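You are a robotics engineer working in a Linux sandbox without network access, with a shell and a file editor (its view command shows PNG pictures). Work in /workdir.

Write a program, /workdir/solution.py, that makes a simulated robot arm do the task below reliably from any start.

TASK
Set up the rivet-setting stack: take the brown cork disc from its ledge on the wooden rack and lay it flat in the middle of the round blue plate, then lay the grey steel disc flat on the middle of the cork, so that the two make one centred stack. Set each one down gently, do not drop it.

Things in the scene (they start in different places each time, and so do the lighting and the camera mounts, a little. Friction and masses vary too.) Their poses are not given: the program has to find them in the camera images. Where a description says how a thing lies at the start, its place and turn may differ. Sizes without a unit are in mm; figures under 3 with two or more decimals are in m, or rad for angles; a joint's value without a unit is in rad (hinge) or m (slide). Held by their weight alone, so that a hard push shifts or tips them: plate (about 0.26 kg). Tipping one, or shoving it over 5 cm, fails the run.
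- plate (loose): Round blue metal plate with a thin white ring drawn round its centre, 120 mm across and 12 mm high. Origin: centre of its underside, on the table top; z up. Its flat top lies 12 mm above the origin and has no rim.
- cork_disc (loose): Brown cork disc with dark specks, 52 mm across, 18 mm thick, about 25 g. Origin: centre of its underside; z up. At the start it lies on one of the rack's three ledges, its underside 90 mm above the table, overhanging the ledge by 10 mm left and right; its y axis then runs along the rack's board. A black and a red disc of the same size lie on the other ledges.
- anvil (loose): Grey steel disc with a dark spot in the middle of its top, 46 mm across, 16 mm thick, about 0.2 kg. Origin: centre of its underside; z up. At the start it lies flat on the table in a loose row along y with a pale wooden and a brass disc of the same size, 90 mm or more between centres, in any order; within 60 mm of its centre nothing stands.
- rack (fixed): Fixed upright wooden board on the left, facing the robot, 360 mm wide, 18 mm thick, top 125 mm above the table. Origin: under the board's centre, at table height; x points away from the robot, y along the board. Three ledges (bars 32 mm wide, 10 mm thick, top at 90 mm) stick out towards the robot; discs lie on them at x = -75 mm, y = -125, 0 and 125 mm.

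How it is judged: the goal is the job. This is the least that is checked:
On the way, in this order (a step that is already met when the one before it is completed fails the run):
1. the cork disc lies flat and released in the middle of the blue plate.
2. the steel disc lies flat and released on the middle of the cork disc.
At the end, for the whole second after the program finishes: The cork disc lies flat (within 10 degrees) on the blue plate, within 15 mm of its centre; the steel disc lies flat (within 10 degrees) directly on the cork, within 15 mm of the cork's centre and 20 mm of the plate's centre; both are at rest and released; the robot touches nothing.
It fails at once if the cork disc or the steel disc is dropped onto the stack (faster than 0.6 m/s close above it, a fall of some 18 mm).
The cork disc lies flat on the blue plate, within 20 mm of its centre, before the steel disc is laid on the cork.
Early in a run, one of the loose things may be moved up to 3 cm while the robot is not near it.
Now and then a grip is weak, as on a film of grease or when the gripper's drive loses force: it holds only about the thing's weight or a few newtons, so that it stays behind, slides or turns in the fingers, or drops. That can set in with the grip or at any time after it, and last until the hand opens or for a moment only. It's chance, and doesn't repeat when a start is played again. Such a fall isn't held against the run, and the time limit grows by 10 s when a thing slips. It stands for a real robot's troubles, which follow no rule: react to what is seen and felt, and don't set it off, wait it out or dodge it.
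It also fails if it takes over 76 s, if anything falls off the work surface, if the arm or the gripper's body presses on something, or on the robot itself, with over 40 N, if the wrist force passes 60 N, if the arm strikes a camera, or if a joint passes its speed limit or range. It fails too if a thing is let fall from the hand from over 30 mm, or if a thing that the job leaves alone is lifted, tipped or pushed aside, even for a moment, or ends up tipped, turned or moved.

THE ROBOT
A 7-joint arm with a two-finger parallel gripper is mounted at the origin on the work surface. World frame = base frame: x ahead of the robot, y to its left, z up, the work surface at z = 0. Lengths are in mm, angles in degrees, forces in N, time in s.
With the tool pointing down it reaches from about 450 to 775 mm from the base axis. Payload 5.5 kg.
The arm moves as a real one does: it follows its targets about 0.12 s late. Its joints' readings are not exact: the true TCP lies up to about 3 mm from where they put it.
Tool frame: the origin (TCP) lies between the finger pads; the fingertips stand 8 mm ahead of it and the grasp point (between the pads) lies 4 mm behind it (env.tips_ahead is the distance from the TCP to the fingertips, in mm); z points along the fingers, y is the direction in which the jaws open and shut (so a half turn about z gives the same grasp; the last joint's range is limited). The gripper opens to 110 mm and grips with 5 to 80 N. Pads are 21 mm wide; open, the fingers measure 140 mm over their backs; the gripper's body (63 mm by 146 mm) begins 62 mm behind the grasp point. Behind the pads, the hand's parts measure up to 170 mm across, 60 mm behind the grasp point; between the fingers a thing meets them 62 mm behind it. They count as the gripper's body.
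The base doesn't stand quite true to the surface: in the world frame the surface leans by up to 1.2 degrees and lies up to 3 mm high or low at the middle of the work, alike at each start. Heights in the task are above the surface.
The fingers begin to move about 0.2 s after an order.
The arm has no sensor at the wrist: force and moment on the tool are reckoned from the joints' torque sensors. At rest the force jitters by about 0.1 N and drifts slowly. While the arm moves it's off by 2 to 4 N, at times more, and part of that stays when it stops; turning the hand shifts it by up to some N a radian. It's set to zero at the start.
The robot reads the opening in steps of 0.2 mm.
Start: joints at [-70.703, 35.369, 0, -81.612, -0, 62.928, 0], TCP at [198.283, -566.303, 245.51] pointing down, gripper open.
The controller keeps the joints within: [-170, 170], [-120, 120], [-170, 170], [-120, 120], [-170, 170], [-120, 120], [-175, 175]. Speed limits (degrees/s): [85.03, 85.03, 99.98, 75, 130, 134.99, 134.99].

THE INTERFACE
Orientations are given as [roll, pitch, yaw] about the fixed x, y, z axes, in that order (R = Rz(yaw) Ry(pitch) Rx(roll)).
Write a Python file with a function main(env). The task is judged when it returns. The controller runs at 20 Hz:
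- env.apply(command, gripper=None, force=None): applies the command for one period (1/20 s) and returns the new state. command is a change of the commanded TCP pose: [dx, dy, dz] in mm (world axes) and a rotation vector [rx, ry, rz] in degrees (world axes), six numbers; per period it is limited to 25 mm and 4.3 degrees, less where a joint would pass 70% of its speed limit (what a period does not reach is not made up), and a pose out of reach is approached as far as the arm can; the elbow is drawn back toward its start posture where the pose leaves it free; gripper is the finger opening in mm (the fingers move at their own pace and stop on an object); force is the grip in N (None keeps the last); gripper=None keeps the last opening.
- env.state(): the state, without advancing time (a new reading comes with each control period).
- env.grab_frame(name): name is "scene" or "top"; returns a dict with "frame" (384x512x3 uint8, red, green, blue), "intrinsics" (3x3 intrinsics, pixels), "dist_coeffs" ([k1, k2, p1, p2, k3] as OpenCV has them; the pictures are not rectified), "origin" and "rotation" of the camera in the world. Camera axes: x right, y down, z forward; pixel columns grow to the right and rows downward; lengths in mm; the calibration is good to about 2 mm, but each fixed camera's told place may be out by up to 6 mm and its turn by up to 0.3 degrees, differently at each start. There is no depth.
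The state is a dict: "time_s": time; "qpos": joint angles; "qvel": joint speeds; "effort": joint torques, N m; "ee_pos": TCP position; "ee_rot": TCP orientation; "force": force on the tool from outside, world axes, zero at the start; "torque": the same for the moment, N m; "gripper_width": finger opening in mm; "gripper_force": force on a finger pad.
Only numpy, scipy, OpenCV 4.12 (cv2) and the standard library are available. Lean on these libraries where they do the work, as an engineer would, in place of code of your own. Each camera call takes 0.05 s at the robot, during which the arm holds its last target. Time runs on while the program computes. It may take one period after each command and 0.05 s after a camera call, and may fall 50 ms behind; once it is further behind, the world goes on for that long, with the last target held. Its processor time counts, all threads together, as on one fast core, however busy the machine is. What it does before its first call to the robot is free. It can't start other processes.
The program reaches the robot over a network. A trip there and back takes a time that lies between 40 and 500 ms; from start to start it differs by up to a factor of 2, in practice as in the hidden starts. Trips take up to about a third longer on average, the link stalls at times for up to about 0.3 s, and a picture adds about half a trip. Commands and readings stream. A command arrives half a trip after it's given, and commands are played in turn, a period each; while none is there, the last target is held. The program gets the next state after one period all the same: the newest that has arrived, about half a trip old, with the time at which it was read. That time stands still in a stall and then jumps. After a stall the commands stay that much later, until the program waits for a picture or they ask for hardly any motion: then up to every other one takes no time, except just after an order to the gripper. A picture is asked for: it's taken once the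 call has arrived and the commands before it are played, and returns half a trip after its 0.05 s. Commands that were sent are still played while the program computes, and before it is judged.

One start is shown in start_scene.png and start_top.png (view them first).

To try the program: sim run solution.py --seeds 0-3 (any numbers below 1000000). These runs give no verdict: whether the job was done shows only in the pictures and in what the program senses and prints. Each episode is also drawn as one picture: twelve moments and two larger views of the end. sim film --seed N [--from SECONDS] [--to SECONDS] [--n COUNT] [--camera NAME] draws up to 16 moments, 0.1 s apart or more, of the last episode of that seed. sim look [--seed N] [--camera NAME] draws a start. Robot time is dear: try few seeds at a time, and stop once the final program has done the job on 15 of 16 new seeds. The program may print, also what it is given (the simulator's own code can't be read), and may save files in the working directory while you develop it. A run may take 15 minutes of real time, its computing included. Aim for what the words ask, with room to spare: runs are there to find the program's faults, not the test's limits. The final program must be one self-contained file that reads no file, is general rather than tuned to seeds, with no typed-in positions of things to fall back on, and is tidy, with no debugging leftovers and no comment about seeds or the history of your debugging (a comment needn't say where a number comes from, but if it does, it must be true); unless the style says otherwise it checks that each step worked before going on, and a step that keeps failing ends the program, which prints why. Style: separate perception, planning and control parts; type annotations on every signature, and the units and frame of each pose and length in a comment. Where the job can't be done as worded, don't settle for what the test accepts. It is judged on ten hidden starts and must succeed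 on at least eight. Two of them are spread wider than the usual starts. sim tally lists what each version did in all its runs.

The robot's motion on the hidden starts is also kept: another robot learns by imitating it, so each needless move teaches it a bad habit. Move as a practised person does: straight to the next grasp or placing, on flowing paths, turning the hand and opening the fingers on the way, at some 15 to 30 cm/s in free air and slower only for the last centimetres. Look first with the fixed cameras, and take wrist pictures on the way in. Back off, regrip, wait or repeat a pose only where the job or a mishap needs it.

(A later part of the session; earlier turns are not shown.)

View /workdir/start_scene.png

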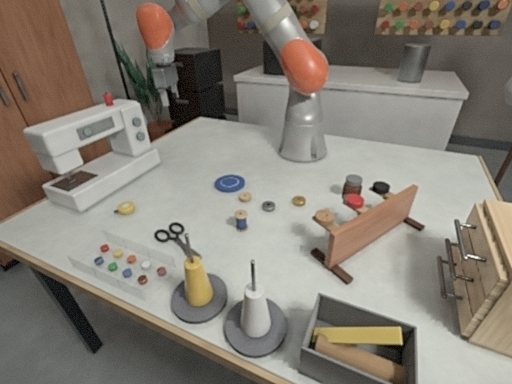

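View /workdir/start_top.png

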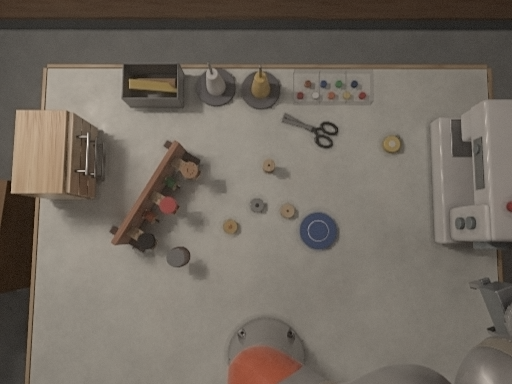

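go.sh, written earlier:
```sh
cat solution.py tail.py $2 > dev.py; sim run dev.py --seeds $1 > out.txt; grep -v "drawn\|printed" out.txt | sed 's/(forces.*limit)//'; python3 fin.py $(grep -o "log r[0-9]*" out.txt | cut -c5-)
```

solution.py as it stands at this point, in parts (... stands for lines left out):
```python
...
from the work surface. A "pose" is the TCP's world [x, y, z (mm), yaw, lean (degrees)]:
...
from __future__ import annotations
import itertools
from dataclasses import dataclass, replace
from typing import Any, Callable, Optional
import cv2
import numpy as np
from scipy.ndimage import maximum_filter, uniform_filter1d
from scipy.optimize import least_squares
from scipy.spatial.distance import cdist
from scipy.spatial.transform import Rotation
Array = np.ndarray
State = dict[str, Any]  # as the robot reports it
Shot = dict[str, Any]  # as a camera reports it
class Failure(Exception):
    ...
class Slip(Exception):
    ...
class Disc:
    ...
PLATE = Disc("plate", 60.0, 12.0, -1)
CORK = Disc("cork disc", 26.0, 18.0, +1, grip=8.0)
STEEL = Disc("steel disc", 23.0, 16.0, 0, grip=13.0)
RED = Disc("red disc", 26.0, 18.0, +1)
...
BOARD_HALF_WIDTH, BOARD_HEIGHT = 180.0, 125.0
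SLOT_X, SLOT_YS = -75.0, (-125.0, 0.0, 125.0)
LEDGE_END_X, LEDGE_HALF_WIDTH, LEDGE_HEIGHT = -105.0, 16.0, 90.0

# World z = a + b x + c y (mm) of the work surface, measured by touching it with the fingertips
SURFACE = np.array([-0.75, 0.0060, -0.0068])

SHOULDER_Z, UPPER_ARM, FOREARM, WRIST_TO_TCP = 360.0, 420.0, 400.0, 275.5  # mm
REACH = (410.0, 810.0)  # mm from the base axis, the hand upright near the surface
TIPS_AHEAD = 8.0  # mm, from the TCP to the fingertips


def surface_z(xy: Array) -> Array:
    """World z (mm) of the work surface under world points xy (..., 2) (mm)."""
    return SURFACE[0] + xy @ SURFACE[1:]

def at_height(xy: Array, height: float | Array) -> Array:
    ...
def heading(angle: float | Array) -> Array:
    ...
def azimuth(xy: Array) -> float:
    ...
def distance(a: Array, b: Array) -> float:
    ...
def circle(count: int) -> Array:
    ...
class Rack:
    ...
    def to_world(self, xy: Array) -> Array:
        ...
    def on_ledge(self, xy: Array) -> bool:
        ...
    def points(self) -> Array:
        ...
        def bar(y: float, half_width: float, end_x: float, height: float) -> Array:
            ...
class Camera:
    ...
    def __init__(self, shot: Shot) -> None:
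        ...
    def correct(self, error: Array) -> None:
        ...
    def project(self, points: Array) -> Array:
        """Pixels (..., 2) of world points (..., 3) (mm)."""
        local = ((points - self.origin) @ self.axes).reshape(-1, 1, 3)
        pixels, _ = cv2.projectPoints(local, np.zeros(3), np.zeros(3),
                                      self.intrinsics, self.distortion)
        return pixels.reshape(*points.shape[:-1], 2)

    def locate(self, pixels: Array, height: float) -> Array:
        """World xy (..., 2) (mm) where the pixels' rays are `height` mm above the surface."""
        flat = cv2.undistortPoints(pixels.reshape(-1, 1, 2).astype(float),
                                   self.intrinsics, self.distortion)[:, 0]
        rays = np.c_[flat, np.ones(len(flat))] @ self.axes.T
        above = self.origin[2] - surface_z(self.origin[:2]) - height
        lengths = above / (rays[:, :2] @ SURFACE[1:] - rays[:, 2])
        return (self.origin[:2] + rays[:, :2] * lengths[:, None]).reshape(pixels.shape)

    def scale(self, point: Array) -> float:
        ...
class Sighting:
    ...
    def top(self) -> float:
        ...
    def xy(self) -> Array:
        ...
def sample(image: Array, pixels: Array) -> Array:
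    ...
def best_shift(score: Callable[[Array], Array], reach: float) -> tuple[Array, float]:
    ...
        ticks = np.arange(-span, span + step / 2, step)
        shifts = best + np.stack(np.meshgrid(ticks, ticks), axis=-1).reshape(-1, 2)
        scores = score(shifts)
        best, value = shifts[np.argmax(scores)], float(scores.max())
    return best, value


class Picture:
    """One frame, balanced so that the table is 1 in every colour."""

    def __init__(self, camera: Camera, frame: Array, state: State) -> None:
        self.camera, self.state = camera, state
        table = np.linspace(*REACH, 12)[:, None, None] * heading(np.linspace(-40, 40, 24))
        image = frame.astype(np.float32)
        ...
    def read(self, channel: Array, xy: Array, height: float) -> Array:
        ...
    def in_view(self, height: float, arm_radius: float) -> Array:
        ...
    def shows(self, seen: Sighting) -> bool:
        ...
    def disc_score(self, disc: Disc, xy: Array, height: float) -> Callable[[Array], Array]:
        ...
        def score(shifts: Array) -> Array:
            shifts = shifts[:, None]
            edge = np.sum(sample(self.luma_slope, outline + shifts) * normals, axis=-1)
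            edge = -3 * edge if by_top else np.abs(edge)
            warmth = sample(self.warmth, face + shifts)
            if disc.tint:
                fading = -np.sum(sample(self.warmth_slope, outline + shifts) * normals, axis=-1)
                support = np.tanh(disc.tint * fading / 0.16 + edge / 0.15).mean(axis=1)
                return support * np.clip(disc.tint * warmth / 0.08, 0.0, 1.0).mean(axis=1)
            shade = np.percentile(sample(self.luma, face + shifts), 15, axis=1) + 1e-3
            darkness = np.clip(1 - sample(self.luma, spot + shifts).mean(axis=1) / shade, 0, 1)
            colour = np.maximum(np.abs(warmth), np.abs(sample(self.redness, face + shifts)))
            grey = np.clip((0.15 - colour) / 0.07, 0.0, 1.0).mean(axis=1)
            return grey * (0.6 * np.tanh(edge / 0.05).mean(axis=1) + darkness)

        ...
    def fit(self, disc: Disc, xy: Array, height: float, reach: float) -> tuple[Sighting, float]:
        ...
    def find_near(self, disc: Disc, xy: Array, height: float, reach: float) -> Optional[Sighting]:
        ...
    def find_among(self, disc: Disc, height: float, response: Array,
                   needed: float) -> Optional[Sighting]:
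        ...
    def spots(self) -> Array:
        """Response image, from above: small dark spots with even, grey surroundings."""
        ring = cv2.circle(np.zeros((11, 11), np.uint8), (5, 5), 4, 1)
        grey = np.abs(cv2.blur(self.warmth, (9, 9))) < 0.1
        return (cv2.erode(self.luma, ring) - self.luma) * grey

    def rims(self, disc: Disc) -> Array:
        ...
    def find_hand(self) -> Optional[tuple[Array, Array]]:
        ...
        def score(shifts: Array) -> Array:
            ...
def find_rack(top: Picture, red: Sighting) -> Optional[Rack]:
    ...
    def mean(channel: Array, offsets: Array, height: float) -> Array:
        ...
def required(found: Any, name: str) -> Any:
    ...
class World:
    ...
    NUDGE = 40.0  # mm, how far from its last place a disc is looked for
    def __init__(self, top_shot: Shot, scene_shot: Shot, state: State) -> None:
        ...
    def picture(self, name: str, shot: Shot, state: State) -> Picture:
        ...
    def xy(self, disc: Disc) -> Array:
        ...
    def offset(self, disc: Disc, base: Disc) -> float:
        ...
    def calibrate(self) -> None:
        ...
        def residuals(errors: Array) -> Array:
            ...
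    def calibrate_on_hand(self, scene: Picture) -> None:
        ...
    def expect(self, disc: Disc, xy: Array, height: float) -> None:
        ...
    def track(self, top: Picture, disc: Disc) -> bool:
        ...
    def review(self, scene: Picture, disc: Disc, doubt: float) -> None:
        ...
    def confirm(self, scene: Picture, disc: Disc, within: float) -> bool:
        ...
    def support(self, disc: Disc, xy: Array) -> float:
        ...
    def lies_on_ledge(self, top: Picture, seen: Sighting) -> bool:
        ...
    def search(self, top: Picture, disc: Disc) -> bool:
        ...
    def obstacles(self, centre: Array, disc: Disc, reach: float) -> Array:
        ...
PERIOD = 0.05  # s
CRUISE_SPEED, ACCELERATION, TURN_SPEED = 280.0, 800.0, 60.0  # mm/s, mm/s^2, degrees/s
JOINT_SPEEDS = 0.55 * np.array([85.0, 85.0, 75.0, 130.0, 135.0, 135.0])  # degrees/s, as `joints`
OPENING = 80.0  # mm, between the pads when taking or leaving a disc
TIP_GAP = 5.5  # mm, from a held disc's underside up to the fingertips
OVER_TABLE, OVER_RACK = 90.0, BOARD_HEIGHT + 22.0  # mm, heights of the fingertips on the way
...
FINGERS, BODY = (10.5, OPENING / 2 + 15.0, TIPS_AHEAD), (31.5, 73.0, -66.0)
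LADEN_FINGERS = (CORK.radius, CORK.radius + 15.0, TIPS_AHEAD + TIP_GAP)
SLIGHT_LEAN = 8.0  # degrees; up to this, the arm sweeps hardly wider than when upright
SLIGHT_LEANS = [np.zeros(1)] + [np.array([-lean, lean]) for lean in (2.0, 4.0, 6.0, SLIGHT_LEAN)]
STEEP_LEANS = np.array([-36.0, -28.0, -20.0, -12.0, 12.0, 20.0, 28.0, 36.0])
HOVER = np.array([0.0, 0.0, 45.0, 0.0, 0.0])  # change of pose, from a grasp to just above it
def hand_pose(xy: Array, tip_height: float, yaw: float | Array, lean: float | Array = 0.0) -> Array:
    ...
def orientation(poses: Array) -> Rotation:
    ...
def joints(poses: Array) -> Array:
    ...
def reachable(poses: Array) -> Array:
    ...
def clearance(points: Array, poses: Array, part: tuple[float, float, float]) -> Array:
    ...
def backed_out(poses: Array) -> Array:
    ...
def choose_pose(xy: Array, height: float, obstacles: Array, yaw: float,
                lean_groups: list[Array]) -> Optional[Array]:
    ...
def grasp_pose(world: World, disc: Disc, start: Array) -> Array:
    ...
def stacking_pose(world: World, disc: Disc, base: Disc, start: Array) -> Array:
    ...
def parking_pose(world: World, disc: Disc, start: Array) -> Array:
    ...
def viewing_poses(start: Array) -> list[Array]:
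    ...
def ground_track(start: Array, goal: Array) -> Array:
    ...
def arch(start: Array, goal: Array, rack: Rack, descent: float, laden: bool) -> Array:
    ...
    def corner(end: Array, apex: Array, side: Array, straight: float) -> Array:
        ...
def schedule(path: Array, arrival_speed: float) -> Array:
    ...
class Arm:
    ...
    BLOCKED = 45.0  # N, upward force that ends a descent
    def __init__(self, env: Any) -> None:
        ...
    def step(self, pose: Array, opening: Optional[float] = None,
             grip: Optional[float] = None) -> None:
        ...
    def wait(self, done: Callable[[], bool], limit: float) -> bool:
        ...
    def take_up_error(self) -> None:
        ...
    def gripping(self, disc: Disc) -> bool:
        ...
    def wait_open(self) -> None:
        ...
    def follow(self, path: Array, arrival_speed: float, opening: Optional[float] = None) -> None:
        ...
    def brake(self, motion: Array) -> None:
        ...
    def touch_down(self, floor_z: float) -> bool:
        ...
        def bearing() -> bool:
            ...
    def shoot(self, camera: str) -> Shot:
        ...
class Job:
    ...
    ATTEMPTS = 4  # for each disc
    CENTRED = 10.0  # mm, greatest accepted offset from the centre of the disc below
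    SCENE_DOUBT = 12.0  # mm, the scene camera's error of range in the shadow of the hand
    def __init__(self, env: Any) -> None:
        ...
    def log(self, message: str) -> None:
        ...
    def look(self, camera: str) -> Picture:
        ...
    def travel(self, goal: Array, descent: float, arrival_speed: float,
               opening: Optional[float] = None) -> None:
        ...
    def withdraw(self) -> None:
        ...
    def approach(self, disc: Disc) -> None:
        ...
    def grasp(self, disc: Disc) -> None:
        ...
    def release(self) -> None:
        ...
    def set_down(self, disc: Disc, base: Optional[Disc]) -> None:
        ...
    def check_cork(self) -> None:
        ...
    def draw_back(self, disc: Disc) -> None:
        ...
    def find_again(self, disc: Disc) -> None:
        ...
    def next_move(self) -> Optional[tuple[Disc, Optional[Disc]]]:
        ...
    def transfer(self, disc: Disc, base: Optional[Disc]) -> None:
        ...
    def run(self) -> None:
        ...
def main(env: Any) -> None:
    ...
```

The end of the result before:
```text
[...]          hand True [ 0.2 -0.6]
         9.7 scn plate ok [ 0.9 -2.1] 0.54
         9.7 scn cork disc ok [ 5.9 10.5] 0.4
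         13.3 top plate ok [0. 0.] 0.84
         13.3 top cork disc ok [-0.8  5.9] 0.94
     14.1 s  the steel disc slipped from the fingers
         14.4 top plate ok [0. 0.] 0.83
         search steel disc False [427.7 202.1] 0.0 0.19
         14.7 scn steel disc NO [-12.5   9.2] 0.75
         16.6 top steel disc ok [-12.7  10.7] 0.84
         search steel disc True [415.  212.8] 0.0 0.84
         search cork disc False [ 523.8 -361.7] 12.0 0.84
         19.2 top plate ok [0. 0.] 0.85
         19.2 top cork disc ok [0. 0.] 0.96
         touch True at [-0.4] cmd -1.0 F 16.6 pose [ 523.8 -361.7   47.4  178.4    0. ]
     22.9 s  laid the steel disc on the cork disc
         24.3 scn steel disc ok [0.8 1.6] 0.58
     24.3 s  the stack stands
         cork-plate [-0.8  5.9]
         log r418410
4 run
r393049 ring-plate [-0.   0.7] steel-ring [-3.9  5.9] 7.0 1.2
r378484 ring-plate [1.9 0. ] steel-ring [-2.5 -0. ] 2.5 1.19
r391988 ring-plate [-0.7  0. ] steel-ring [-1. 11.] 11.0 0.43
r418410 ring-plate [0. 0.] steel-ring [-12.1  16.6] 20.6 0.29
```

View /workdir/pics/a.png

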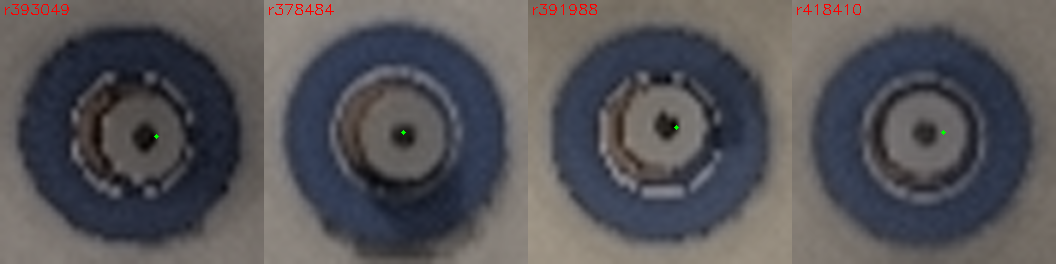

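```bash
cd /workdir; cat > t8.py <<'E'
import pickle,numpy as np,cv2,solution as S,sys,itertools
from scipy.spatial.transform import Rotation
np.set_printoptions(suppress=True,precision=1,linewidth=200)
ims=[]
for n in ('r393049','r391988','r418410','r382682','r399210','r418777'):
    L,F=pickle.load(open(f'data/{n}.pkl','rb'));w=S.World(F[0][1],F[1][1],F[1][2])
    row=[]
    for i in (2,5):
        p=w.picture('scene',*F[i][1:]);c=p.camera;h=p.find_hand();b=h[1]-c.project(h[0]);w.calibrate_on_hand(p)
        print(n,i,'miss',b,'after',h[1]-c.project(h[0]),[q.pixel-c.project(S.at_height(a.xy,a.top)) for a,q in w.pairs])
        st=F[i][2];tcp=st['ee_pos'];T=Rotation.from_euler('xyz',st['ee_rot'],degrees=True);g=st['gripper_width']/2
        u,v=c.project(tcp).round().astype(int);im=cv2.resize(F[i][1]['frame'][v-48:v+22,u-35:u+35,::-1],(420,420),interpolation=cv2.INTER_CUBIC)
        f=lambda P:((c.project(P)-[u-35,v-48]+.5)*6-.5).round().astype(np.int32)
        for box in [((-23,23),(-70,70),(-135.5,-68.5))]+[((-8.5,8.5),(s*(g+1),s*(g+12)),(-60,8)) for s in(-1,1)]:
            cv2.polylines(im,[cv2.convexHull(f(tcp+T.apply(list(itertools.product(*box)))))],True,(0,255,0))
        if i==5:
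            for q in f(S.at_height(tcp[:2]+26*S.circle(16),30)): cv2.circle(im,q.tolist(),1,(0,0,255),-1)
            for q in f(S.at_height(tcp[:2]+60*S.circle(24),12)): cv2.circle(im,q.tolist(),1,(0,255,255),-1)
        row.append(im)
    ims.append(np.hstack(row))
cv2.imwrite('pics/a.png',np.vstack([np.hstack(ims[i:i+2]) for i in (0,2,4)]))
E
python3 t8.py
```

View /workdir/pics/a.png

```text
r393049 2 miss [-0.2  1. ] after [-0.   0.3] [array([-0.3,  0. ]), array([ 0.1, -0.3]), array([0.3, 0.1])]
r393049 5 miss [0.8 0.4] after [0.3 0.2] [array([-0.2,  0. ]), array([ 0.2, -0.3]), array([0.2, 0. ])]
r391988 2 miss [ 0.2 -0.2] after [ 0.  -0.1] [array([ 0.2, -0.3]), array([-0.3,  0.1]), array([0.1, 0.3])]
r391988 5 miss [1.2 0.8] after [0.4 0.4] [array([ 0.3, -0.3]), array([-0.2,  0.1]), array([-0.2,  0. ])]
r418410 2 miss [0.8 0.4] after [0.1 0.1] [array([-0.1, -0.3]), array([0.2, 0.3]), array([-0.2, -0. ])]
r418410 5 miss [0.4 0.2] after [0.2 0.1] [array([-0. , -0.3]), array([0.2, 0.3]), array([-0.2, -0.1])]
r382682 2 miss [ 0.2 -0.8] after [ 0.  -0.2] [array([-0.1, -0.2]), array([0.2, 0.3]), array([-0.2, -0. ])]
r382682 5 miss [0.  1.2] after [0.  0.6] [array([-0. , -0.1]), array([0.3, 0.3]), array([-0.3, -0.3])]
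r399210 2 miss [ 0.2 -1.8] after [ 0.  -0.4] [array([ 0.2, -0.2]), array([-0.3,  0.2]), array([0.2, 0.2])]
r399210 5 miss [0.2 0.2] after [0.1 0.1] [array([ 0.2, -0.2]), array([-0.3,  0.2]), array([0.2, 0.2])]
r418777 2 miss [-1.  -0.8] after [-0.1 -0.2] [array([-0.1, -0.2]), array([0.2, 0.4]), array([ 0., -0.])]
r418777 5 miss [0.6 1.2] after [0.2 0.6] [array([-0.1, -0.2]), array([0.3, 0.4]), array([-0.2, -0.3])]
```

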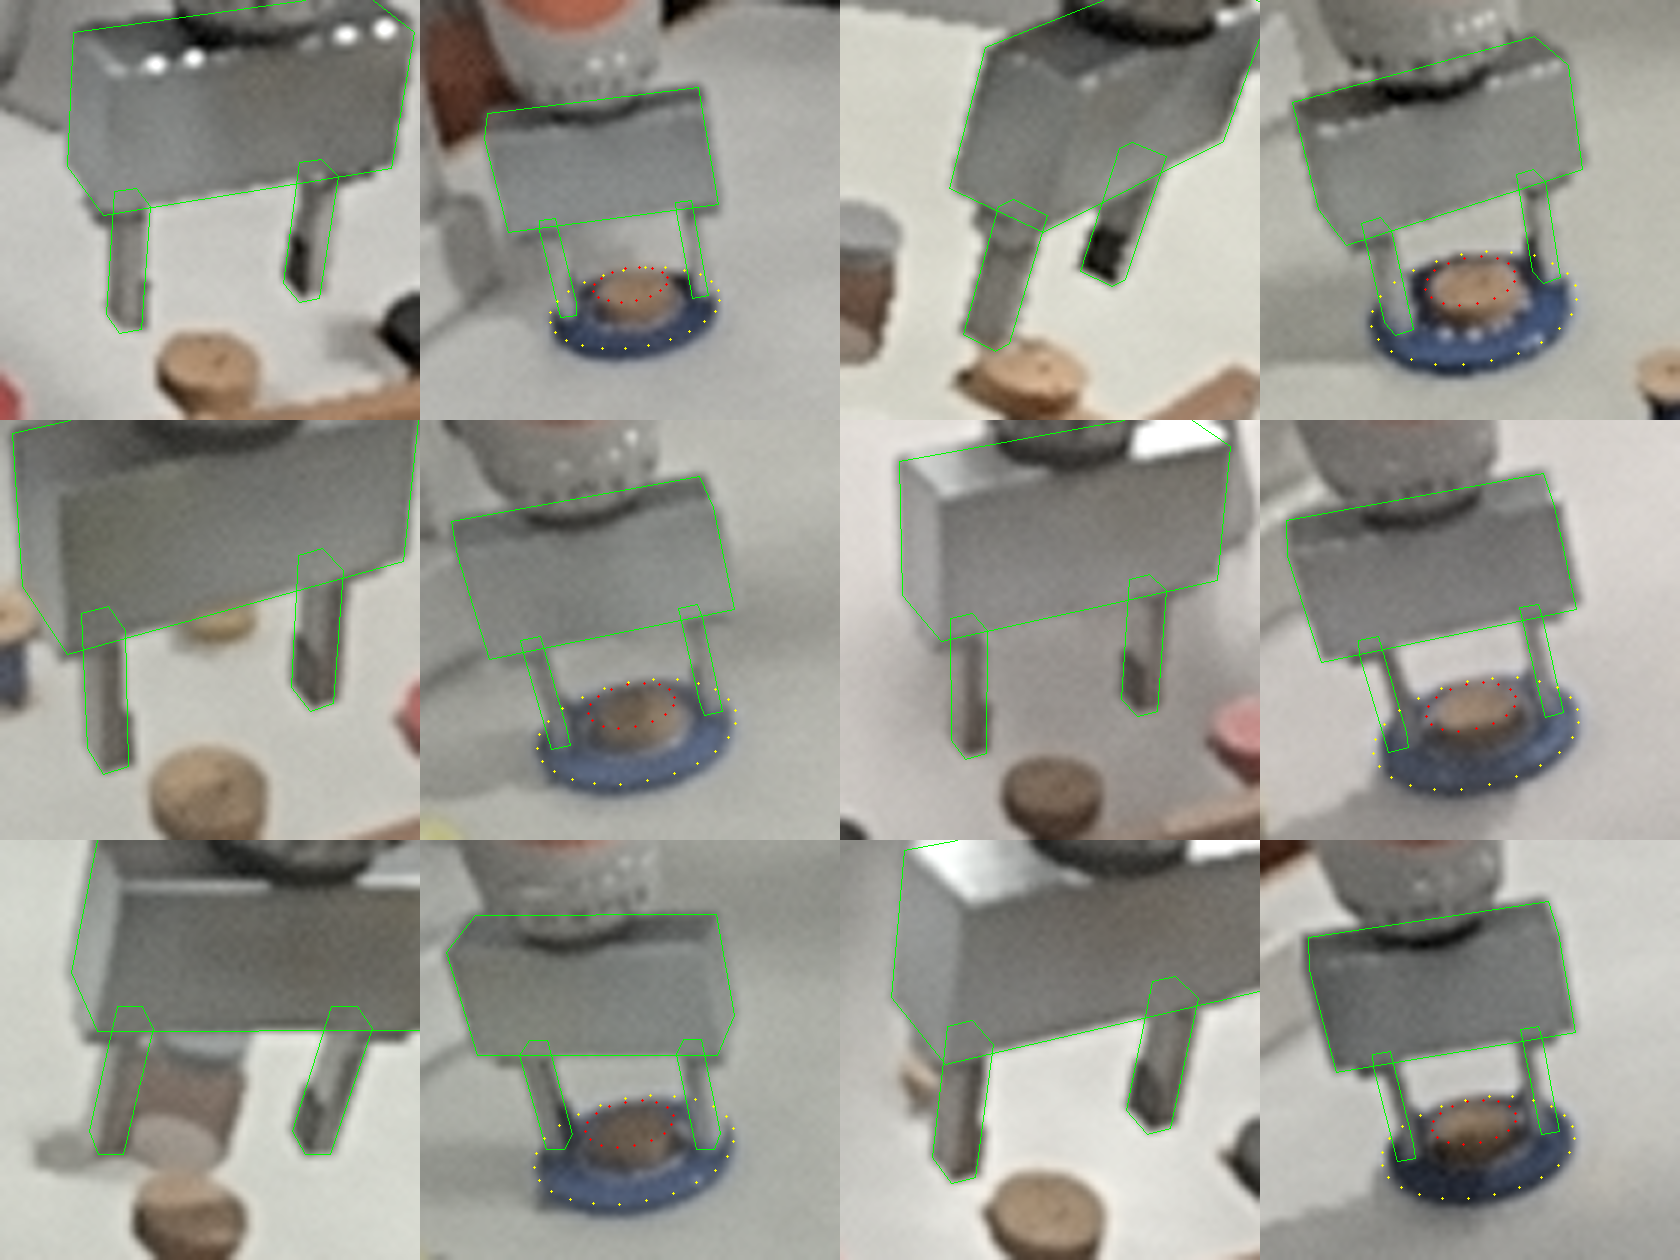

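```bash
cd /workdir; cat > t9.py <<'E'
import pickle,glob,numpy as np,solution as S
from scipy.optimize import least_squares
np.set_printoptions(suppress=True,precision=2,linewidth=200)
runs=[]
for f in sorted(glob.glob('data/r*.pkl')):
    L,F=pickle.load(open(f,'rb'))
    w=S.World(F[0][1],F[1][1],F[1][2]);sc=[x for x in F[2:] if x[0]=='scene' and x[2]['gripper_width']>70]
    try: rel=[x for x in sc if x[2]['ee_pos'][2]<33][0]
    except IndexError: continue
    hands=[w.picture('scene',*x[1:]).find_hand() for x in (sc[0],rel)]
    ck=None
    for x in F:
        if x[0]=='top' and x[2]['time_s']>rel[2]['time_s']:
            t=w.picture('top',*x[1:]);s,q=t.fit(S.CORK,rel[2]['ee_pos'][:2],12,12)
            if q>.65: ck=s;break
    if ck: runs.append((w,hands,ck,rel[2]['ee_pos'][:2],{k:(c.intrinsics.copy(),c.distortion.copy()) for k,c in w.cameras.items()}))
print(len(runs))
sp=np.tile([3.]*3+[.15]*3,2)
def res(r,e,sh,full):
    w,hands,ck,xy,K=r
    for i,(k,c) in enumerate(w.cameras.items()):
        c.correct((e*sp)[6*i:6*i+6]);c.intrinsics=K[k][0].copy();c.intrinsics[[0,1],[0,1]]*=1+sh[i]/100
    c=w.cameras['scene'];off=lambda p:p+[0,sh[3]/100*p[1],sh[2]]*np.array([1,1,1])
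    o=[e]+[(c.project(S.at_height(a.xy,a.top))-b.pixel)/.4 for a,b in w.pairs]+[(c.project(off(p))-px)/.4 for p,px in (hands if full else hands[:1])]
    if full: o.append((ck.xy-off(np.r_[xy,0])[:2])/1.5)
    return np.concatenate(o)
def solve(r,sh,full): return least_squares(lambda e:res(r,e,sh,full),np.zeros(12),method='lm',xtol=1e-2,ftol=1e-3)
for mask in ([0,0,0,0],[1,0,0,0],[0,1,0,0],[0,0,1,0],[0,0,0,1],[1,1,0,0],[1,1,1,0],[1,0,1,0],[1,1,1,1]):
    m=np.array(mask,bool);sh=np.zeros(4)
    def f(x):
        sh[m]=x;return np.concatenate([solve(r,sh,True).fun for r in runs])
    if m.any(): o=least_squares(f,np.full(m.sum(),.1),diff_step=None,method='lm',max_nfev=12,x_scale=1,xtol=1e-2,ftol=1e-2,jac=lambda x:(lambda b:np.array([(f(x+.1*d)-b)/.1 for d in np.eye(len(x))]).T)(f(x)));c=(f(o.x)**2).sum()
    else: c=(f([])**2).sum()
    D=[]
    for r in runs:
        res(r,solve(r,sh,False).x,sh,False);D.append(r[2].xy-r[3]*[1,1+sh[3]/100])
    print(mask,sh,'chi2',round(c),'mean',np.mean(D,0),'sd',np.std(D,0))
E
OMP_NUM_THREADS=1 python3 t9.py
```

```text
9
[0, 0, 0, 0] [0. 0. 0. 0.] chi2 111 mean [-0.1   3.77] sd [1.87 1.75]
[1, 0, 0, 0] [-0.35  0.    0.    0.  ] chi2 104 mean [-0.53  2.39] sd [1.91 1.6 ]
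[0, 1, 0, 0] [ 0.   -0.32  0.    0.  ] chi2 107 mean [0.56 3.59] sd [1.92 1.67]
[0, 0, 1, 0] [0.   0.   0.22 0.  ] chi2 111 mean [-0.3   3.71] sd [1.87 1.75]
[0, 0, 0, 1] [ 0.    0.    0.   -0.59] chi2 89 mean [-0.    0.83] sd [1.89 1.42]
[1, 1, 0, 0] [-0.53 -0.56  0.    0.  ] chi2 93 mean [0.39 1.33] sd [2.05 1.43]
[1, 1, 1, 0] [-0.55 -0.6   0.59  0.  ] chi2 92 mean [-0.11  1.09] sd [2.07 1.42]
[1, 0, 1, 0] [-0.35  0.    0.27  0.  ] chi2 104 mean [-0.79  2.3 ] sd [1.91 1.6 ]
[1, 1, 1, 1] [ 0.57  0.56 -0.18 -1.12] chi2 87 mean [-0.18  0.86] sd [1.82 1.44]
```

```bash
cd /workdir; cat ed.py - > e1.py <<'E'
rep("TIPS_AHEAD = 8.0","""# True x, y, z per mm as the joints tell them; fitted to pictures of the hand and of laid discs.
# The program's world coordinates are those the joints tell.
TRUE_SCALE = np.array([1.0, 0.994, 1.0])
TIPS_AHEAD = 8.0""")
rep("((points - self.origin) @ self.axes).reshape","((points * TRUE_SCALE - self.origin) @ self.axes).reshape")
rep("        return (self.origin[:2] + rays[:, :2] * lengths[:, None]).reshape(pixels.shape)","""        xy = (self.origin[:2] + rays[:, :2] * lengths[:, None]) / TRUE_SCALE[:2]
        return xy.reshape(pixels.shape)""")
open('solution.py','w').write(s)
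E
python3 e1.py; cat > t10.py <<'E'
import pickle,glob,numpy as np,solution as S
np.set_printoptions(suppress=True,precision=2,linewidth=200)
def show(t,xy,h):
    f=xy+15*S.circle(12);r=lambda c:t.read(c,f,h)
    return f"warm {r(t.warmth).mean():.2f} max {abs(r(t.warmth)).max():.2f} red {r(t.redness).mean():.2f} luma {r(t.luma).mean():.2f} spot {t.read(t.luma,xy[None],h)[0]:.2f}"
for f in sorted(glob.glob('data/r*.pkl')):
    L,F=pickle.load(open(f,'rb'));w=S.World(F[0][1],F[1][1],F[1][2])
    print(f,show(w.first,w.xy(S.STEEL),16),round(w.first.fit(S.STEEL,w.xy(S.STEEL),0,3)[1],2))
    if F[-1][0]=='top' and F[-1][2]['ee_pos'][2]>150:
        t=w.picture('top',*F[-1][1:]);w.track(t,S.PLATE);u,v=w.seen[S.PLATE].pixel.round().astype(int);a=t.luma[v-3:v+4,u-3:u+6];j=np.unravel_index(a.argmin(),a.shape)
        xy=t.camera.locate(np.array([u-3+j[1],v-3+j[0]]),46);print('    stack',show(t,xy,46))
E
python3 t10.py
```

```text
data/r378484.pkl warm -0.03 max 0.03 red 0.00 luma 0.79 spot 0.29 1.13
    stack warm -0.04 max 0.07 red 0.01 luma 0.72 spot 0.22
data/r381637.pkl warm -0.03 max 0.03 red -0.00 luma 0.77 spot 0.35 1.04
data/r382682.pkl warm -0.05 max 0.05 red 0.02 luma 0.69 spot 0.23 0.98
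data/r391619.pkl warm -0.03 max 0.03 red 0.05 luma 0.67 spot 0.21 1.19
data/r391988.pkl warm -0.09 max 0.09 red 0.02 luma 1.05 spot 0.32 0.95
    stack warm -0.15 max 0.20 red -0.02 luma 0.93 spot 0.26
data/r393049.pkl warm -0.01 max 0.02 red 0.01 luma 0.71 spot 0.22 1.0
    stack warm -0.05 max 0.07 red 0.00 luma 0.67 spot 0.16
data/r399210.pkl warm -0.05 max 0.06 red 0.02 luma 0.88 spot 0.33 1.0
data/r406076.pkl warm -0.04 max 0.04 red 0.05 luma 0.88 spot 0.33 1.09
data/r413603.pkl warm -0.08 max 0.09 red 0.04 luma 0.89 spot 0.21 0.94
data/r418410.pkl warm -0.06 max 0.07 red 0.03 luma 0.87 spot 0.44 0.91
    stack warm -0.16 max 0.17 red 0.03 luma 0.90 spot 0.39
data/r418777.pkl warm -0.03 max 0.03 red 0.03 luma 0.90 spot 0.46 0.9
```

```bash
cd /workdir; cat ed.py - > e1.py <<'E'
rep("""            colour = np.maximum(np.abs(warmth), np.abs(sample(self.redness, face + shifts)))
            grey = np.clip((0.15 - colour) / 0.07, 0.0, 1.0).mean(axis=1)
""","""            grey = greyness(warmth, sample(self.redness, face + shifts)).mean(axis=1)
""")
rep("""        grey = np.abs(cv2.blur(self.warmth, (9, 9))) < 0.1
""","""        grey = greyness(cv2.blur(self.warmth, (9, 9)), cv2.blur(self.redness, (9, 9)))
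""")
rep("class Picture:",'''def greyness(warmth: Array, redness: Array) -> Array:
    """How well colours pass for steel, from 0 to 1; steel may look bluer than the table."""
    colour = np.maximum(np.maximum(warmth, -0.45 * warmth), np.abs(redness))
    return np.clip((0.15 - colour) / 0.07, 0.0, 1.0)


class Picture:''')
open('solution.py','w').write(s)
E
python3 e1.py; python3 t10.py | grep data | awk '{printf $NF" "}'; echo
cat > hook.py <<'E'
_H={'n':0,'done':False,'left':0}
def HOOK(e,g,f):
    h=_H
    if 'disc' not in h and e.job:
        rng=np.random.default_rng(int(e.F[0][1]['origin'][1]*1000)); h['disc']=DISC; h['at']=rng.uniform(40,260)
    if not e.job: return g,f
    a=e.job.arm
    if h['left']:
        h['left']-=1
        if h['left']==0: return 0.0,None
    if not h['done'] and a.held is h['disc']:
        d=distance(a.pose,e.job.world.xy(PLATE))
        if d<h['at']:
            h['done']=True;h['left']=2;print('     DROP',a.pose,round(d));return 2*a.held.radius+6,None
    return g,f
E
(cat hook.py; echo DISC=CORK) > hc.py; (cat hook.py; echo DISC=STEEL) > hs.py; sh go.sh 11-13 hc.py; cp pics/a.png pics/b.png; sh go.sh 14-16 hs.py
```

```text
1.13 1.04 0.98 1.19 1.06 1.0 1.0 1.09 1.01 0.91 0.9 
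seed 11: ran (26.58 s, 0.07 s of it while the program computed)
  peaks : {'wrist_N': 25.66, 'joint_speed': 0.45}
         rack 17 pairs 3 [ 363.1 -225.2] [469.3 321.6] [494.4  31.5]
         hand True [-0.3  0.8]
         5.1 scn cork disc ok [ 5.7 -0.9] 0.59
         6.2 top plate ok [  5.7 -21.2] 0.89
         6.2 top steel disc ok [-2.   1.3] 1.08
         DROP [478.3 -76.4 129.9 196.7   0. ] 202
      8.9 s  the cork disc slipped from the fingers
         9.3 top cork disc ok [26.7 16. ] 0.52
         search cork disc False [474.7 321.6] 90.0 0.29
         9.6 scn cork disc NO [20.  -3.1] 0.38
         11.6 top plate ok [-0. -0.] 0.92
         11.6 top cork disc ok [12.4 12.6] 0.46
         search cork disc True [ 468.4 -156.5] 0.0 0.85
         13.8 top steel disc ok [ 0.7 -0. ] 1.13
         14.1 scn plate NO [-1.   2.2] 0.3
         touch True at [-0.3] cmd -1.0 F 9.0 pose [ 368.6 -245.5   27.6  181.1    0. ]
     16.1 s  laid the cork disc on the plate
         16.4 top steel disc ok [-0.  -1.3] 1.09
         hand True [-0.1 -0.4]
         16.7 scn plate ok [-3.4 -0.3] 0.62
         16.7 scn cork disc ok [-2.8 -1.8] 0.89
         19.2 top plate ok [ 0.6 -0.7] 0.89
         19.2 top cork disc ok [-1.3  0.7] 0.87
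         touch True at [-0.3] cmd -1.0 F 22.5 pose [ 367.2 -245.2   45.6  223.1    0. ]
     22.1 s  laid the steel disc on the cork disc
         23.4 scn steel disc ok [-1.4  2.9] 0.58
     23.4 s  the stack stands
         cork-plate [-1.9  1.4]
         log r388564
seed 12: ran (24.86 s, 0.07 s of it while the program computed)
  peaks : {'wrist_N': 26.8, 'joint_speed': 0.55}
         rack 61 pairs 3 [ 372.1 -242.2] [662.3 249.1] [568.9 148.7]
         hand True [-0.2 -3.8]
         4.8 scn cork disc ok [-0.4  2.4] 0.66
         5.8 top plate ok [20.6  8.3] 0.84
         DROP [524.  -21.1 126.1 240.9   0. ] 253
      8.1 s  the cork disc slipped from the fingers
         8.5 top cork disc NO [22.2  6. ] 0.39
         search cork disc True [498.4 -78.4] 0.0 0.67
         10.2 top steel disc ok [-0. -0.] 1.06
         10.4 scn plate NO [-1.  -1.6] 0.3
         touch False at [] cmd -4.0 F 3.2 pose [ 392.6 -237.9   24.7  198.9    0. ]
     14.1 s  no contact felt under the cork disc; the cameras will decide
     14.2 s  laid the cork disc on the plate
         14.4 top steel disc ok [-0. -0.] 1.08
         hand True [-0.6 -0.9]
         14.6 scn plate ok [-4.5 -4.8] 0.42
         14.6 scn cork disc ok [-2.8  2. ] 0.28
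         17.4 top plate ok [-0. -0.] 0.83
         17.4 top cork disc ok [-0.   3.2] 0.98
         touch True at [-0.3] cmd -1.0 F 18.2 pose [ 392.  -235.7   45.7  198.9    0. ]
     20.5 s  laid the steel disc on the cork disc
         21.7 scn steel disc ok [-3. -1.] 0.58
     21.7 s  the stack stands
         cork-plate [-0.   3.2]
         log r401246
seed 13: ran (30.32 s, 0.07 s of it while the program computed)
  peaks : {'wrist_N': 30.89, 'joint_speed': 0.39}
         rack 23 pairs 3 [ 500.6 -126.1] [537.3 176.8] [433.1  63.6]
         hand True [ 2.3 -2.7]
         4.5 scn cork disc ok [-0.3 -1.9] 0.83
         5.5 top plate ok [1.3 0.6] 0.78
      6.4 s  the cork disc slipped from the fingers
         6.7 top plate ok [ 0. -0.] 0.79
         search cork disc False [539.5 174.1] 90.0 0.79
         7.1 scn cork disc ok [-0.3 -1.9] 0.82
         8.5 top plate ok [ 0. -0.] 0.78
         DROP [512.  -62.1 126.3 203.    0. ] 67
     10.6 s  the cork disc slipped from the fingers
         12.0 top cork disc NO [26.6 11. ] 0.34
         search cork disc False [539.5 174.1] 90.0 0.34
         12.3 scn cork disc ok [ 4.8 -4.2] 0.52
         14.7 top plate ok [0.  0.7] 0.66
     14.8 s  the cork disc slipped from the fingers
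         15.2 top plate ok [ 0. -0.] 0.66
         search cork disc True [507.3 -98.8] 12.0 0.97
         17.5 top steel disc ok [ 18.7 -21.2] 0.84
         17.8 scn plate NO [-0.3  0.7] 0.38
         touch True at [-0.3] cmd -1.0 F 10.6 pose [ 504.3 -127.6   27.6  227.     0. ]
     19.2 s  laid the cork disc on the plate
         19.6 top steel disc ok [-3.3  1.3] 0.84
         hand True [0.4 0.8]
         19.9 scn plate ok [-0.8  2. ] 0.47
         19.9 scn cork disc ok [3.  2.5] 0.72
         22.1 top plate ok [-1.3 -1.3] 0.7
         22.1 top cork disc ok [-1.9  0.7] 0.86
         touch True at [-0.2] cmd -1.0 F 18.7 pose [ 502.7 -126.1   45.6  263.     0. ]
     24.4 s  laid the steel disc on the cork disc
         26.0 scn steel disc ok [ 0.5 -1.3] 0.82
     26.0 s  the stack stands
         cork-plate [-0.6  2. ]
         log r415903
3 run
r388564 ring-plate [-2.6 -0.6] steel-ring [1.3 3.2] 3.4 1.24
r401246 ring-plate [ 0.7 -2.6] steel-ring [1.9 6.4] 6.6 1.24
r415903 ring-plate [0.7 1.3] steel-ring [-1.3 -1.3] 1.8 1.17
seed 14: ran (31.58 s, 0.07 s of it while the program computed)
  peaks : {'wrist_N': 23.81, 'joint_speed': 0.55}
         rack 63 pairs 3 [ 438.3 -402.1] [652.6 247. ] [477.9 168.4]
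         hand True [ 3.8 -3.8]
         4.7 scn cork disc ok [0.1 1.6] 0.55
         5.6 top plate ok [ 0. -0.] 0.86
         touch True at [-0.5] cmd -1.0 F 10.1 pose [ 442.  -405.8   29.2  242.6    0. ]
      9.6 s  laid the cork disc on the plate
         9.8 top steel disc ok [-15.1   5.4] 1.16
         hand True [-1.  -0.6]
         10.1 scn plate ok [1.3 1. ] 0.46
         10.1 scn cork disc ok [3.9 3.1] 0.57
         13.4 top plate ok [ 0. -0.] 0.86
         13.4 top cork disc ok [ 4.6 -2.6] 0.91
     14.2 s  the steel disc slipped from the fingers
         14.5 top plate ok [ 0. -0.] 0.86
         search steel disc False [466.  169.7] 0.0 0.16
         14.8 scn steel disc NO [-23.1   6.2] 0.72
         17.0 top steel disc ok [-21.1  11.1] 1.17
         search steel disc True [444.9 180.9] 0.0 1.17
         search cork disc False [ 445.5 -409.1] 12.0 1.17
         19.6 top plate ok [ 0. -0.] 0.86
         19.6 top cork disc ok [ 0. -0.] 0.9
         DROP [ 457.2 -243.5  101.6  155.3    0. ] 164
     22.5 s  the steel disc slipped from the fingers
         22.9 top steel disc NO [-2.5 -6.6] 0.07
         search steel disc True [ 459.6 -308.4] 0.0 1.09
         search cork disc False [ 445.5 -409.1] 12.0 1.09
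         touch True at [0.1] cmd -1.0 F 13.1 pose [ 445.5 -409.1   47.2  101.3    0. ]
     26.8 s  laid the steel disc on the cork disc
         28.1 scn steel disc ok [-0.8  9.2] 0.55
     28.1 s  the stack stands
         cork-plate [ 4.6 -2.6]
         log r412799
seed 15: ran (22.2 s, 0.13 s of it while the program computed)
  peaks : {'wrist_N': 28.05, 'joint_speed': 0.51}
         rack 41 pairs 3 [ 562.7 -164.5] [672.6 120.8] [556.4 128.9]
         hand True [ 0.3 -2.1]
         4.5 scn cork disc ok [0.7 0.3] 0.77
         5.5 top plate ok [-12.3 -22.6] 0.74
         touch True at [-0.4] cmd -1.0 F 10.4 pose [ 550.8 -189.3   28.3  221.2    0. ]
      8.4 s  laid the cork disc on the plate
         8.9 top steel disc ok [-0. -0.] 1.03
         hand True [-0.1 -1.1]
         9.2 scn plate ok [-0.4 -1.9] 0.77
         9.2 scn cork disc ok [4.1 5. ] 0.54
         11.8 top plate ok [ 0.  -0.7] 0.74
         11.8 top cork disc ok [-1.3  2.6] 0.68
         DROP [553.8   7.1 100.5 221.2   0. ] 198
     13.5 s  the steel disc slipped from the fingers
         13.8 top steel disc NO [43.9 46.2] 0.22
         search steel disc True [544.  -48.2] 0.0 1.08
         search cork disc False [ 549.3 -187.9] 12.0 1.08
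         touch True at [-0.1] cmd -1.0 F 13.9 pose [ 549.3 -187.9   46.3  221.2    0. ]
     17.5 s  laid the steel disc on the cork disc
         18.8 scn steel disc ok [-0.6  1.2] 1.02
     18.8 s  the stack stands
         cork-plate [-1.4  3.3]
         log r389038
seed 16: ran (21.32 s, 0.07 s of it while the program computed)
  peaks : {'wrist_N': 26.88, 'joint_speed': 0.38}
         rack 48 pairs 3 [ 541.  -164.4] [467.  328.6] [504.9  37.2]
         hand True [ 1.9 -0.5]
         4.8 scn cork disc ok [ 1.5 -1. ] 0.63
         5.8 top plate ok [ 0.7 29.6] 0.86
         5.8 top steel disc ok [-0.7  0. ] 1.16
         touch True at [-0.7] cmd -1.0 F 7.2 pose [ 543.5 -135.2   27.9  228.3    0. ]
      9.1 s  laid the cork disc on the plate
         9.5 top steel disc ok [-0.7 -0.6] 1.11
         hand True [ 1.4 -0.4]
         9.8 scn plate ok [-1.6 -2.5] 0.74
         9.8 scn cork disc ok [2.8 2.4] 0.68
         11.7 top plate ok [-0. -2.] 0.83
         11.7 top cork disc ok [-0.6  2. ] 0.88
         DROP [506.8  35.7  15.5 228.3   0. ] 177
     12.5 s  the steel disc slipped from the fingers
         search steel disc False [506.8  35.7] 0.0 0.19
         13.1 scn steel disc ok [-1.3  0.2] 0.99
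         14.3 top plate ok [ 0. -0.] 0.83
         14.3 top cork disc ok [ 0. -0.] 0.87
         touch True at [-0.3] cmd -1.0 F 19.7 pose [ 544.3 -133.6   45.9  228.3    0. ]
     16.5 s  laid the steel disc on the cork disc
         17.7 scn steel disc ok [-0. -0.] 0.85
     17.7 s  the stack stands
         cork-plate [-0.6  4. ]
         log r392539
3 run
r412799 ring-plate [1.3 0. ] steel-ring [ 5.2 -4.5] 6.9 1.2
r389038 ring-plate [ 1.3 -1.3] steel-ring [-2.7  5.2] 5.8 1.17
r392539 ring-plate [-0.  -1.3] steel-ring [0.1 3.9] 3.9 1.27
```

View /workdir/pics/a.png

```bash
cd /workdir; python3 - <<'E'
import pickle,numpy as np
np.set_printoptions(suppress=True,precision=1,linewidth=200)
for n,t0,t1 in (('r412799',13.3,14.3),('r418410',13.2,14.2),('r415903',5.4,6.5),('r401246',12.4,14.3)):
  L,F=pickle.load(open(f'data/{n}.pkl','rb'));print(n)
  for c,g,f,s,p in L:
    if t0<s['time_s']<t1: print(f"{s['time_s']:.2f}",g,f,s['ee_pos'],s['force'],round(s['gripper_width'],1),round(s['gripper_force'],1))
E
sim film --seed 14 --from 13 --to 15 --n 12
```

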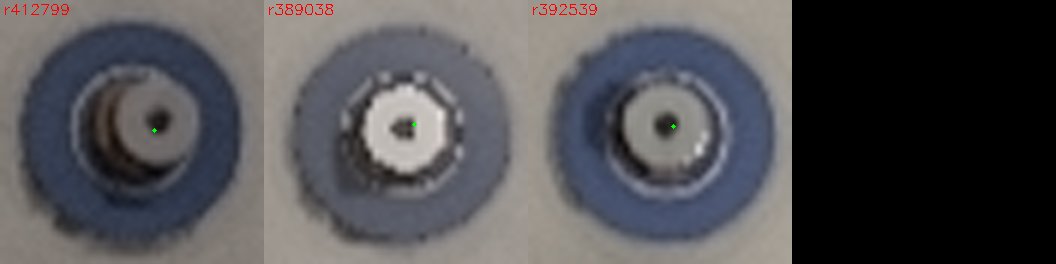

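```text
r412799
13.50 None None [465.9 169.7  14.4] [-0.4  1.6  0.1] 79.4 0.0
13.55 None None [465.9 169.7  14.4] [-0.5  1.7  0.1] 68.5 0.0
13.60 None None [466.  169.7  14.4] [-0.6  1.5  0.2] 50.8 0.0
13.63 None None [466.  169.8  14.4] [-0.2  1.4  0.4] 45.5 13.0
13.69 None None [466.  169.7  14.4] [-0.5  1.4  0.3] 45.5 13.0
13.75 None None [466.  169.7  14.4] [-0.6  1.6  0.5] 45.5 13.0
13.80 None None [465.9 169.8  14.4] [-0.7  1.5  0.4] 45.5 13.0
13.85 None None [465.9 169.7  14.5] [-0.5  1.6 -1. ] 45.5 13.0
13.90 None None [465.9 169.7  15. ] [-0.2  1.4 -1.8] 45.5 13.0
13.93 None None [465.9 169.7  15.6] [ 0.7  1.5 -1.7] 45.5 13.0
13.98 None None [465.8 169.7  18. ] [ 0.8  1.4 -3.1] 45.5 13.0
14.04 None None [465.8 169.7  22.7] [ 1.5  0.7 -4.5] 45.0 13.0
14.09 None None [465.8 169.5  28.8] [ 1.7  1.4 -3.5] 22.7 0.0
14.15 None None [465.8 169.1  38.4] [ 0.4  2.6 -2.6] 6.5 0.0
14.20 None None [465.8 167.6  48.4] [ 0.4  2.9 -2.5] 2.4 0.0
14.25 None None [465.9 164.6  59.1] [ 1.2  3.5 -1.8] 0.7 0.0
r418410
13.34 None None [427.7 202.1  14. ] [ 1.8 -2.4  1. ] 79.4 0.0
13.38 None None [427.7 202.1  14. ] [ 1.9 -2.3  0.9] 73.1 0.0
13.46 None None [427.7 202.1  14. ] [ 3.4  0.1 -0. ] 45.5 15.2
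13.52 None None [427.7 202.1  14. ] [ 1.9 -2.5  1.3] 45.5 13.0
13.56 None None [427.7 202.1  13.9] [ 1.8 -2.3  1.2] 45.5 13.0
13.61 None None [427.7 202.1  13.9] [ 1.8 -2.3  1.3] 45.5 13.0
13.65 None None [427.7 202.1  13.9] [ 1.7 -2.5  1.1] 45.5 13.0
13.69 None None [427.7 202.1  14. ] [ 1.9 -2.3 -0.3] 45.5 13.0
13.76 None None [427.6 202.1  14.8] [ 2.1 -2.5 -1.2] 45.5 13.0
13.81 None None [427.6 202.1  16.5] [ 2.5 -3.1 -2.1] 45.5 13.0
13.87 None None [427.5 202.   20.6] [ 2.  -3.2 -3.1] 45.3 13.0
13.91 None None [427.5 201.9  25. ] [ 9.3 -5.4 -2. ] 39.0 0.0
13.94 None None [427.6 201.9  29.6] [ 2.5 -2.9 -1.7] 19.4 0.0
13.99 None None [427.7 201.5  38. ] [ 1.7 -2.2 -1.7] 6.8 0.0
14.07 None None [428.4 198.8  53.3] [ 1.1 -1.2 -0.4] 1.5 0.0
14.11 80.0 None [429.2 195.7  62.3] [ 2.1 -0.8 -0.5] 0.5 0.0
r415903
5.57 None None [539.5 174.1 104.8] [ 3.4 -2.3  1.3] 77.0 0.0
5.61 None None [539.5 174.2 104.8] [ 3.2 -2.3  1.3] 65.8 0.0
5.67 None None [539.5 174.2 104.8] [ 3.4 -2.3  1.2] 51.8 8.0
5.71 None None [539.5 174.1 104.8] [ 3.4 -2.1  1.5] 51.8 8.0
5.76 None None [539.6 174.1 104.8] [ 3.6 -2.2  1.1] 51.8 8.0
5.81 None None [539.5 174.1 104.8] [ 3.5 -2.1  1.3] 51.8 8.0
5.88 None None [539.5 174.1 104.8] [ 3.6 -2.   1.1] 51.8 1.9
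5.92 None None [539.5 174.1 104.9] [ 3.2 -2.   0.5] 52.0 0.9
5.97 None None [539.5 174.1 105.5] [ 2.9 -1.6  0.3] 52.0 0.8
6.02 None None [539.4 174.1 107. ] [ 3.6 -2.  -0.7] 52.0 0.8
6.08 None None [539.4 174.1 110.7] [ 3.1 -2.  -1.3] 52.0 0.8
6.12 None None [539.4 174.  114.7] [ 3.1 -1.1 -1.3] 51.8 0.8
6.16 None None [539.4 173.9 119.7] [ 3.9 -1.8 -0. ] 47.2 0.0
6.22 None None [539.4 173.  127. ] [ 4.2 -0.7  1.5] 15.7 0.0
6.27 None None [539.2 171.  133.1] [4.1 0.4 0.7] 5.6 0.0
6.30 None None [538.8 168.5 137. ] [4.9 0.4 0.9] 2.7 0.0
6.36 None None [538.1 161.  143.4] [3.8 0.8 0.9] 0.7 0.0
6.41 80.0 None [537.1 151.6 148.1] [3.9 0.5 1.8] 0.5 0.0
r401246
12.43 None None [ 392.6 -237.9   28.1] [-0.8 -1.2  1.1] 52.0 8.0
12.48 None None [ 392.6 -237.9   27.9] [-0.6 -0.8  1.3] 52.0 8.0
12.53 None None [ 392.6 -238.    27.8] [-0.5 -0.8  1.6] 52.0 8.0
12.57 None None [ 392.6 -238.    27.8] [-0.9 -0.7  1.6] 52.0 8.0
12.63 None None [ 392.6 -238.    27.7] [-0.8 -0.7  1.5] 52.0 8.0
12.66 None None [ 392.6 -238.    27.7] [-1.  -0.7  1.7] 52.0 8.0
12.72 None None [ 392.6 -238.    27.7] [-1.  -0.5  1.6] 52.0 8.0
12.78 None None [ 392.6 -238.    27.6] [-0.9 -0.5  2. ] 52.0 8.0
12.83 None None [ 392.6 -238.    27.5] [-0.9 -0.4  1.8] 52.0 8.0
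12.88 None None [ 392.6 -238.    27.4] [-0.9 -0.2  1.8] 52.0 8.0
12.88 None None [ 392.6 -238.    27.4] [-0.9 -0.2  1.8] 52.0 8.0
12.98 None None [ 392.6 -238.    27.1] [-0.5  0.   1.7] 52.0 8.0
13.03 None None [ 392.6 -238.    27. ] [-0.9  0.1  1.8] 52.0 8.0
13.07 None None [ 392.6 -238.    27. ] [-0.9  0.2  1.9] 52.0 8.0
13.13 None None [ 392.6 -238.    26.9] [-1.1  0.2  2. ] 52.0 8.0
13.18 None None [ 392.6 -238.    26.8] [-0.9  0.2  1.8] 52.0 8.0
13.23 None None [ 392.6 -238.    26.6] [-1.3  0.   2. ] 52.0 8.0
13.28 None None [ 392.6 -238.    26.5] [-1.3  0.4  2.1] 52.0 8.0
13.33 None None [ 392.6 -238.    26.3] [-1.5  0.4  1.8] 52.0 8.0
13.38 None None [ 392.6 -238.    26.2] [-1.3  0.3  2.3] 52.0 8.0
13.43 None None [ 392.6 -238.    26.1] [-1.3  0.3  2.4] 52.0 8.0
13.47 None None [ 392.6 -238.    26. ] [-1.6  0.2  2.2] 52.0 8.0
13.53 None None [ 392.6 -238.    25.8] [-1.5  0.1  2.3] 51.8 8.0
13.57 None None [ 392.6 -238.    25.7] [-1.6 -0.1  2.4] 51.8 8.0
13.63 None None [ 392.6 -238.    25.6] [-1.5  0.1  2.8] 51.8 8.0
13.68 None None [ 392.6 -238.    25.5] [-1.6  0.1  2.5] 51.8 8.0
13.73 None None [ 392.6 -238.    25.3] [-1.5  0.1  2.3] 51.8 8.0
13.78 None None [ 392.6 -238.    25.3] [-1.4  0.1  2.3] 51.8 8.0
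13.83 None None [ 392.6 -238.    25.1] [-1.5  0.2  3.1] 51.8 8.0
13.88 None None [ 392.6 -238.    25. ] [-1.4  0.2  3.2] 51.8 8.0
13.93 None None [ 392.6 -238.    24.9] [-1.   0.2  3.7] 51.8 8.0
13.97 None None [ 392.6 -238.    24.8] [-1.2 -0.1  3.2] 51.8 8.0
14.03 None None [ 392.6 -238.    24.8] [-1.5 -0.1  3.5] 51.8 8.0
14.08 None None [ 392.6 -238.    24.8] [-0.8 -0.   3.2] 51.8 8.0
14.11 None None [ 392.7 -238.    24.8] [-0.9 -0.1  3.5] 51.8 8.0
14.18 80.0 None [ 392.6 -238.    24.8] [-1.1  0.   3.4] 51.8 8.0
picture: /workdir/pics/part_0_14.png
```

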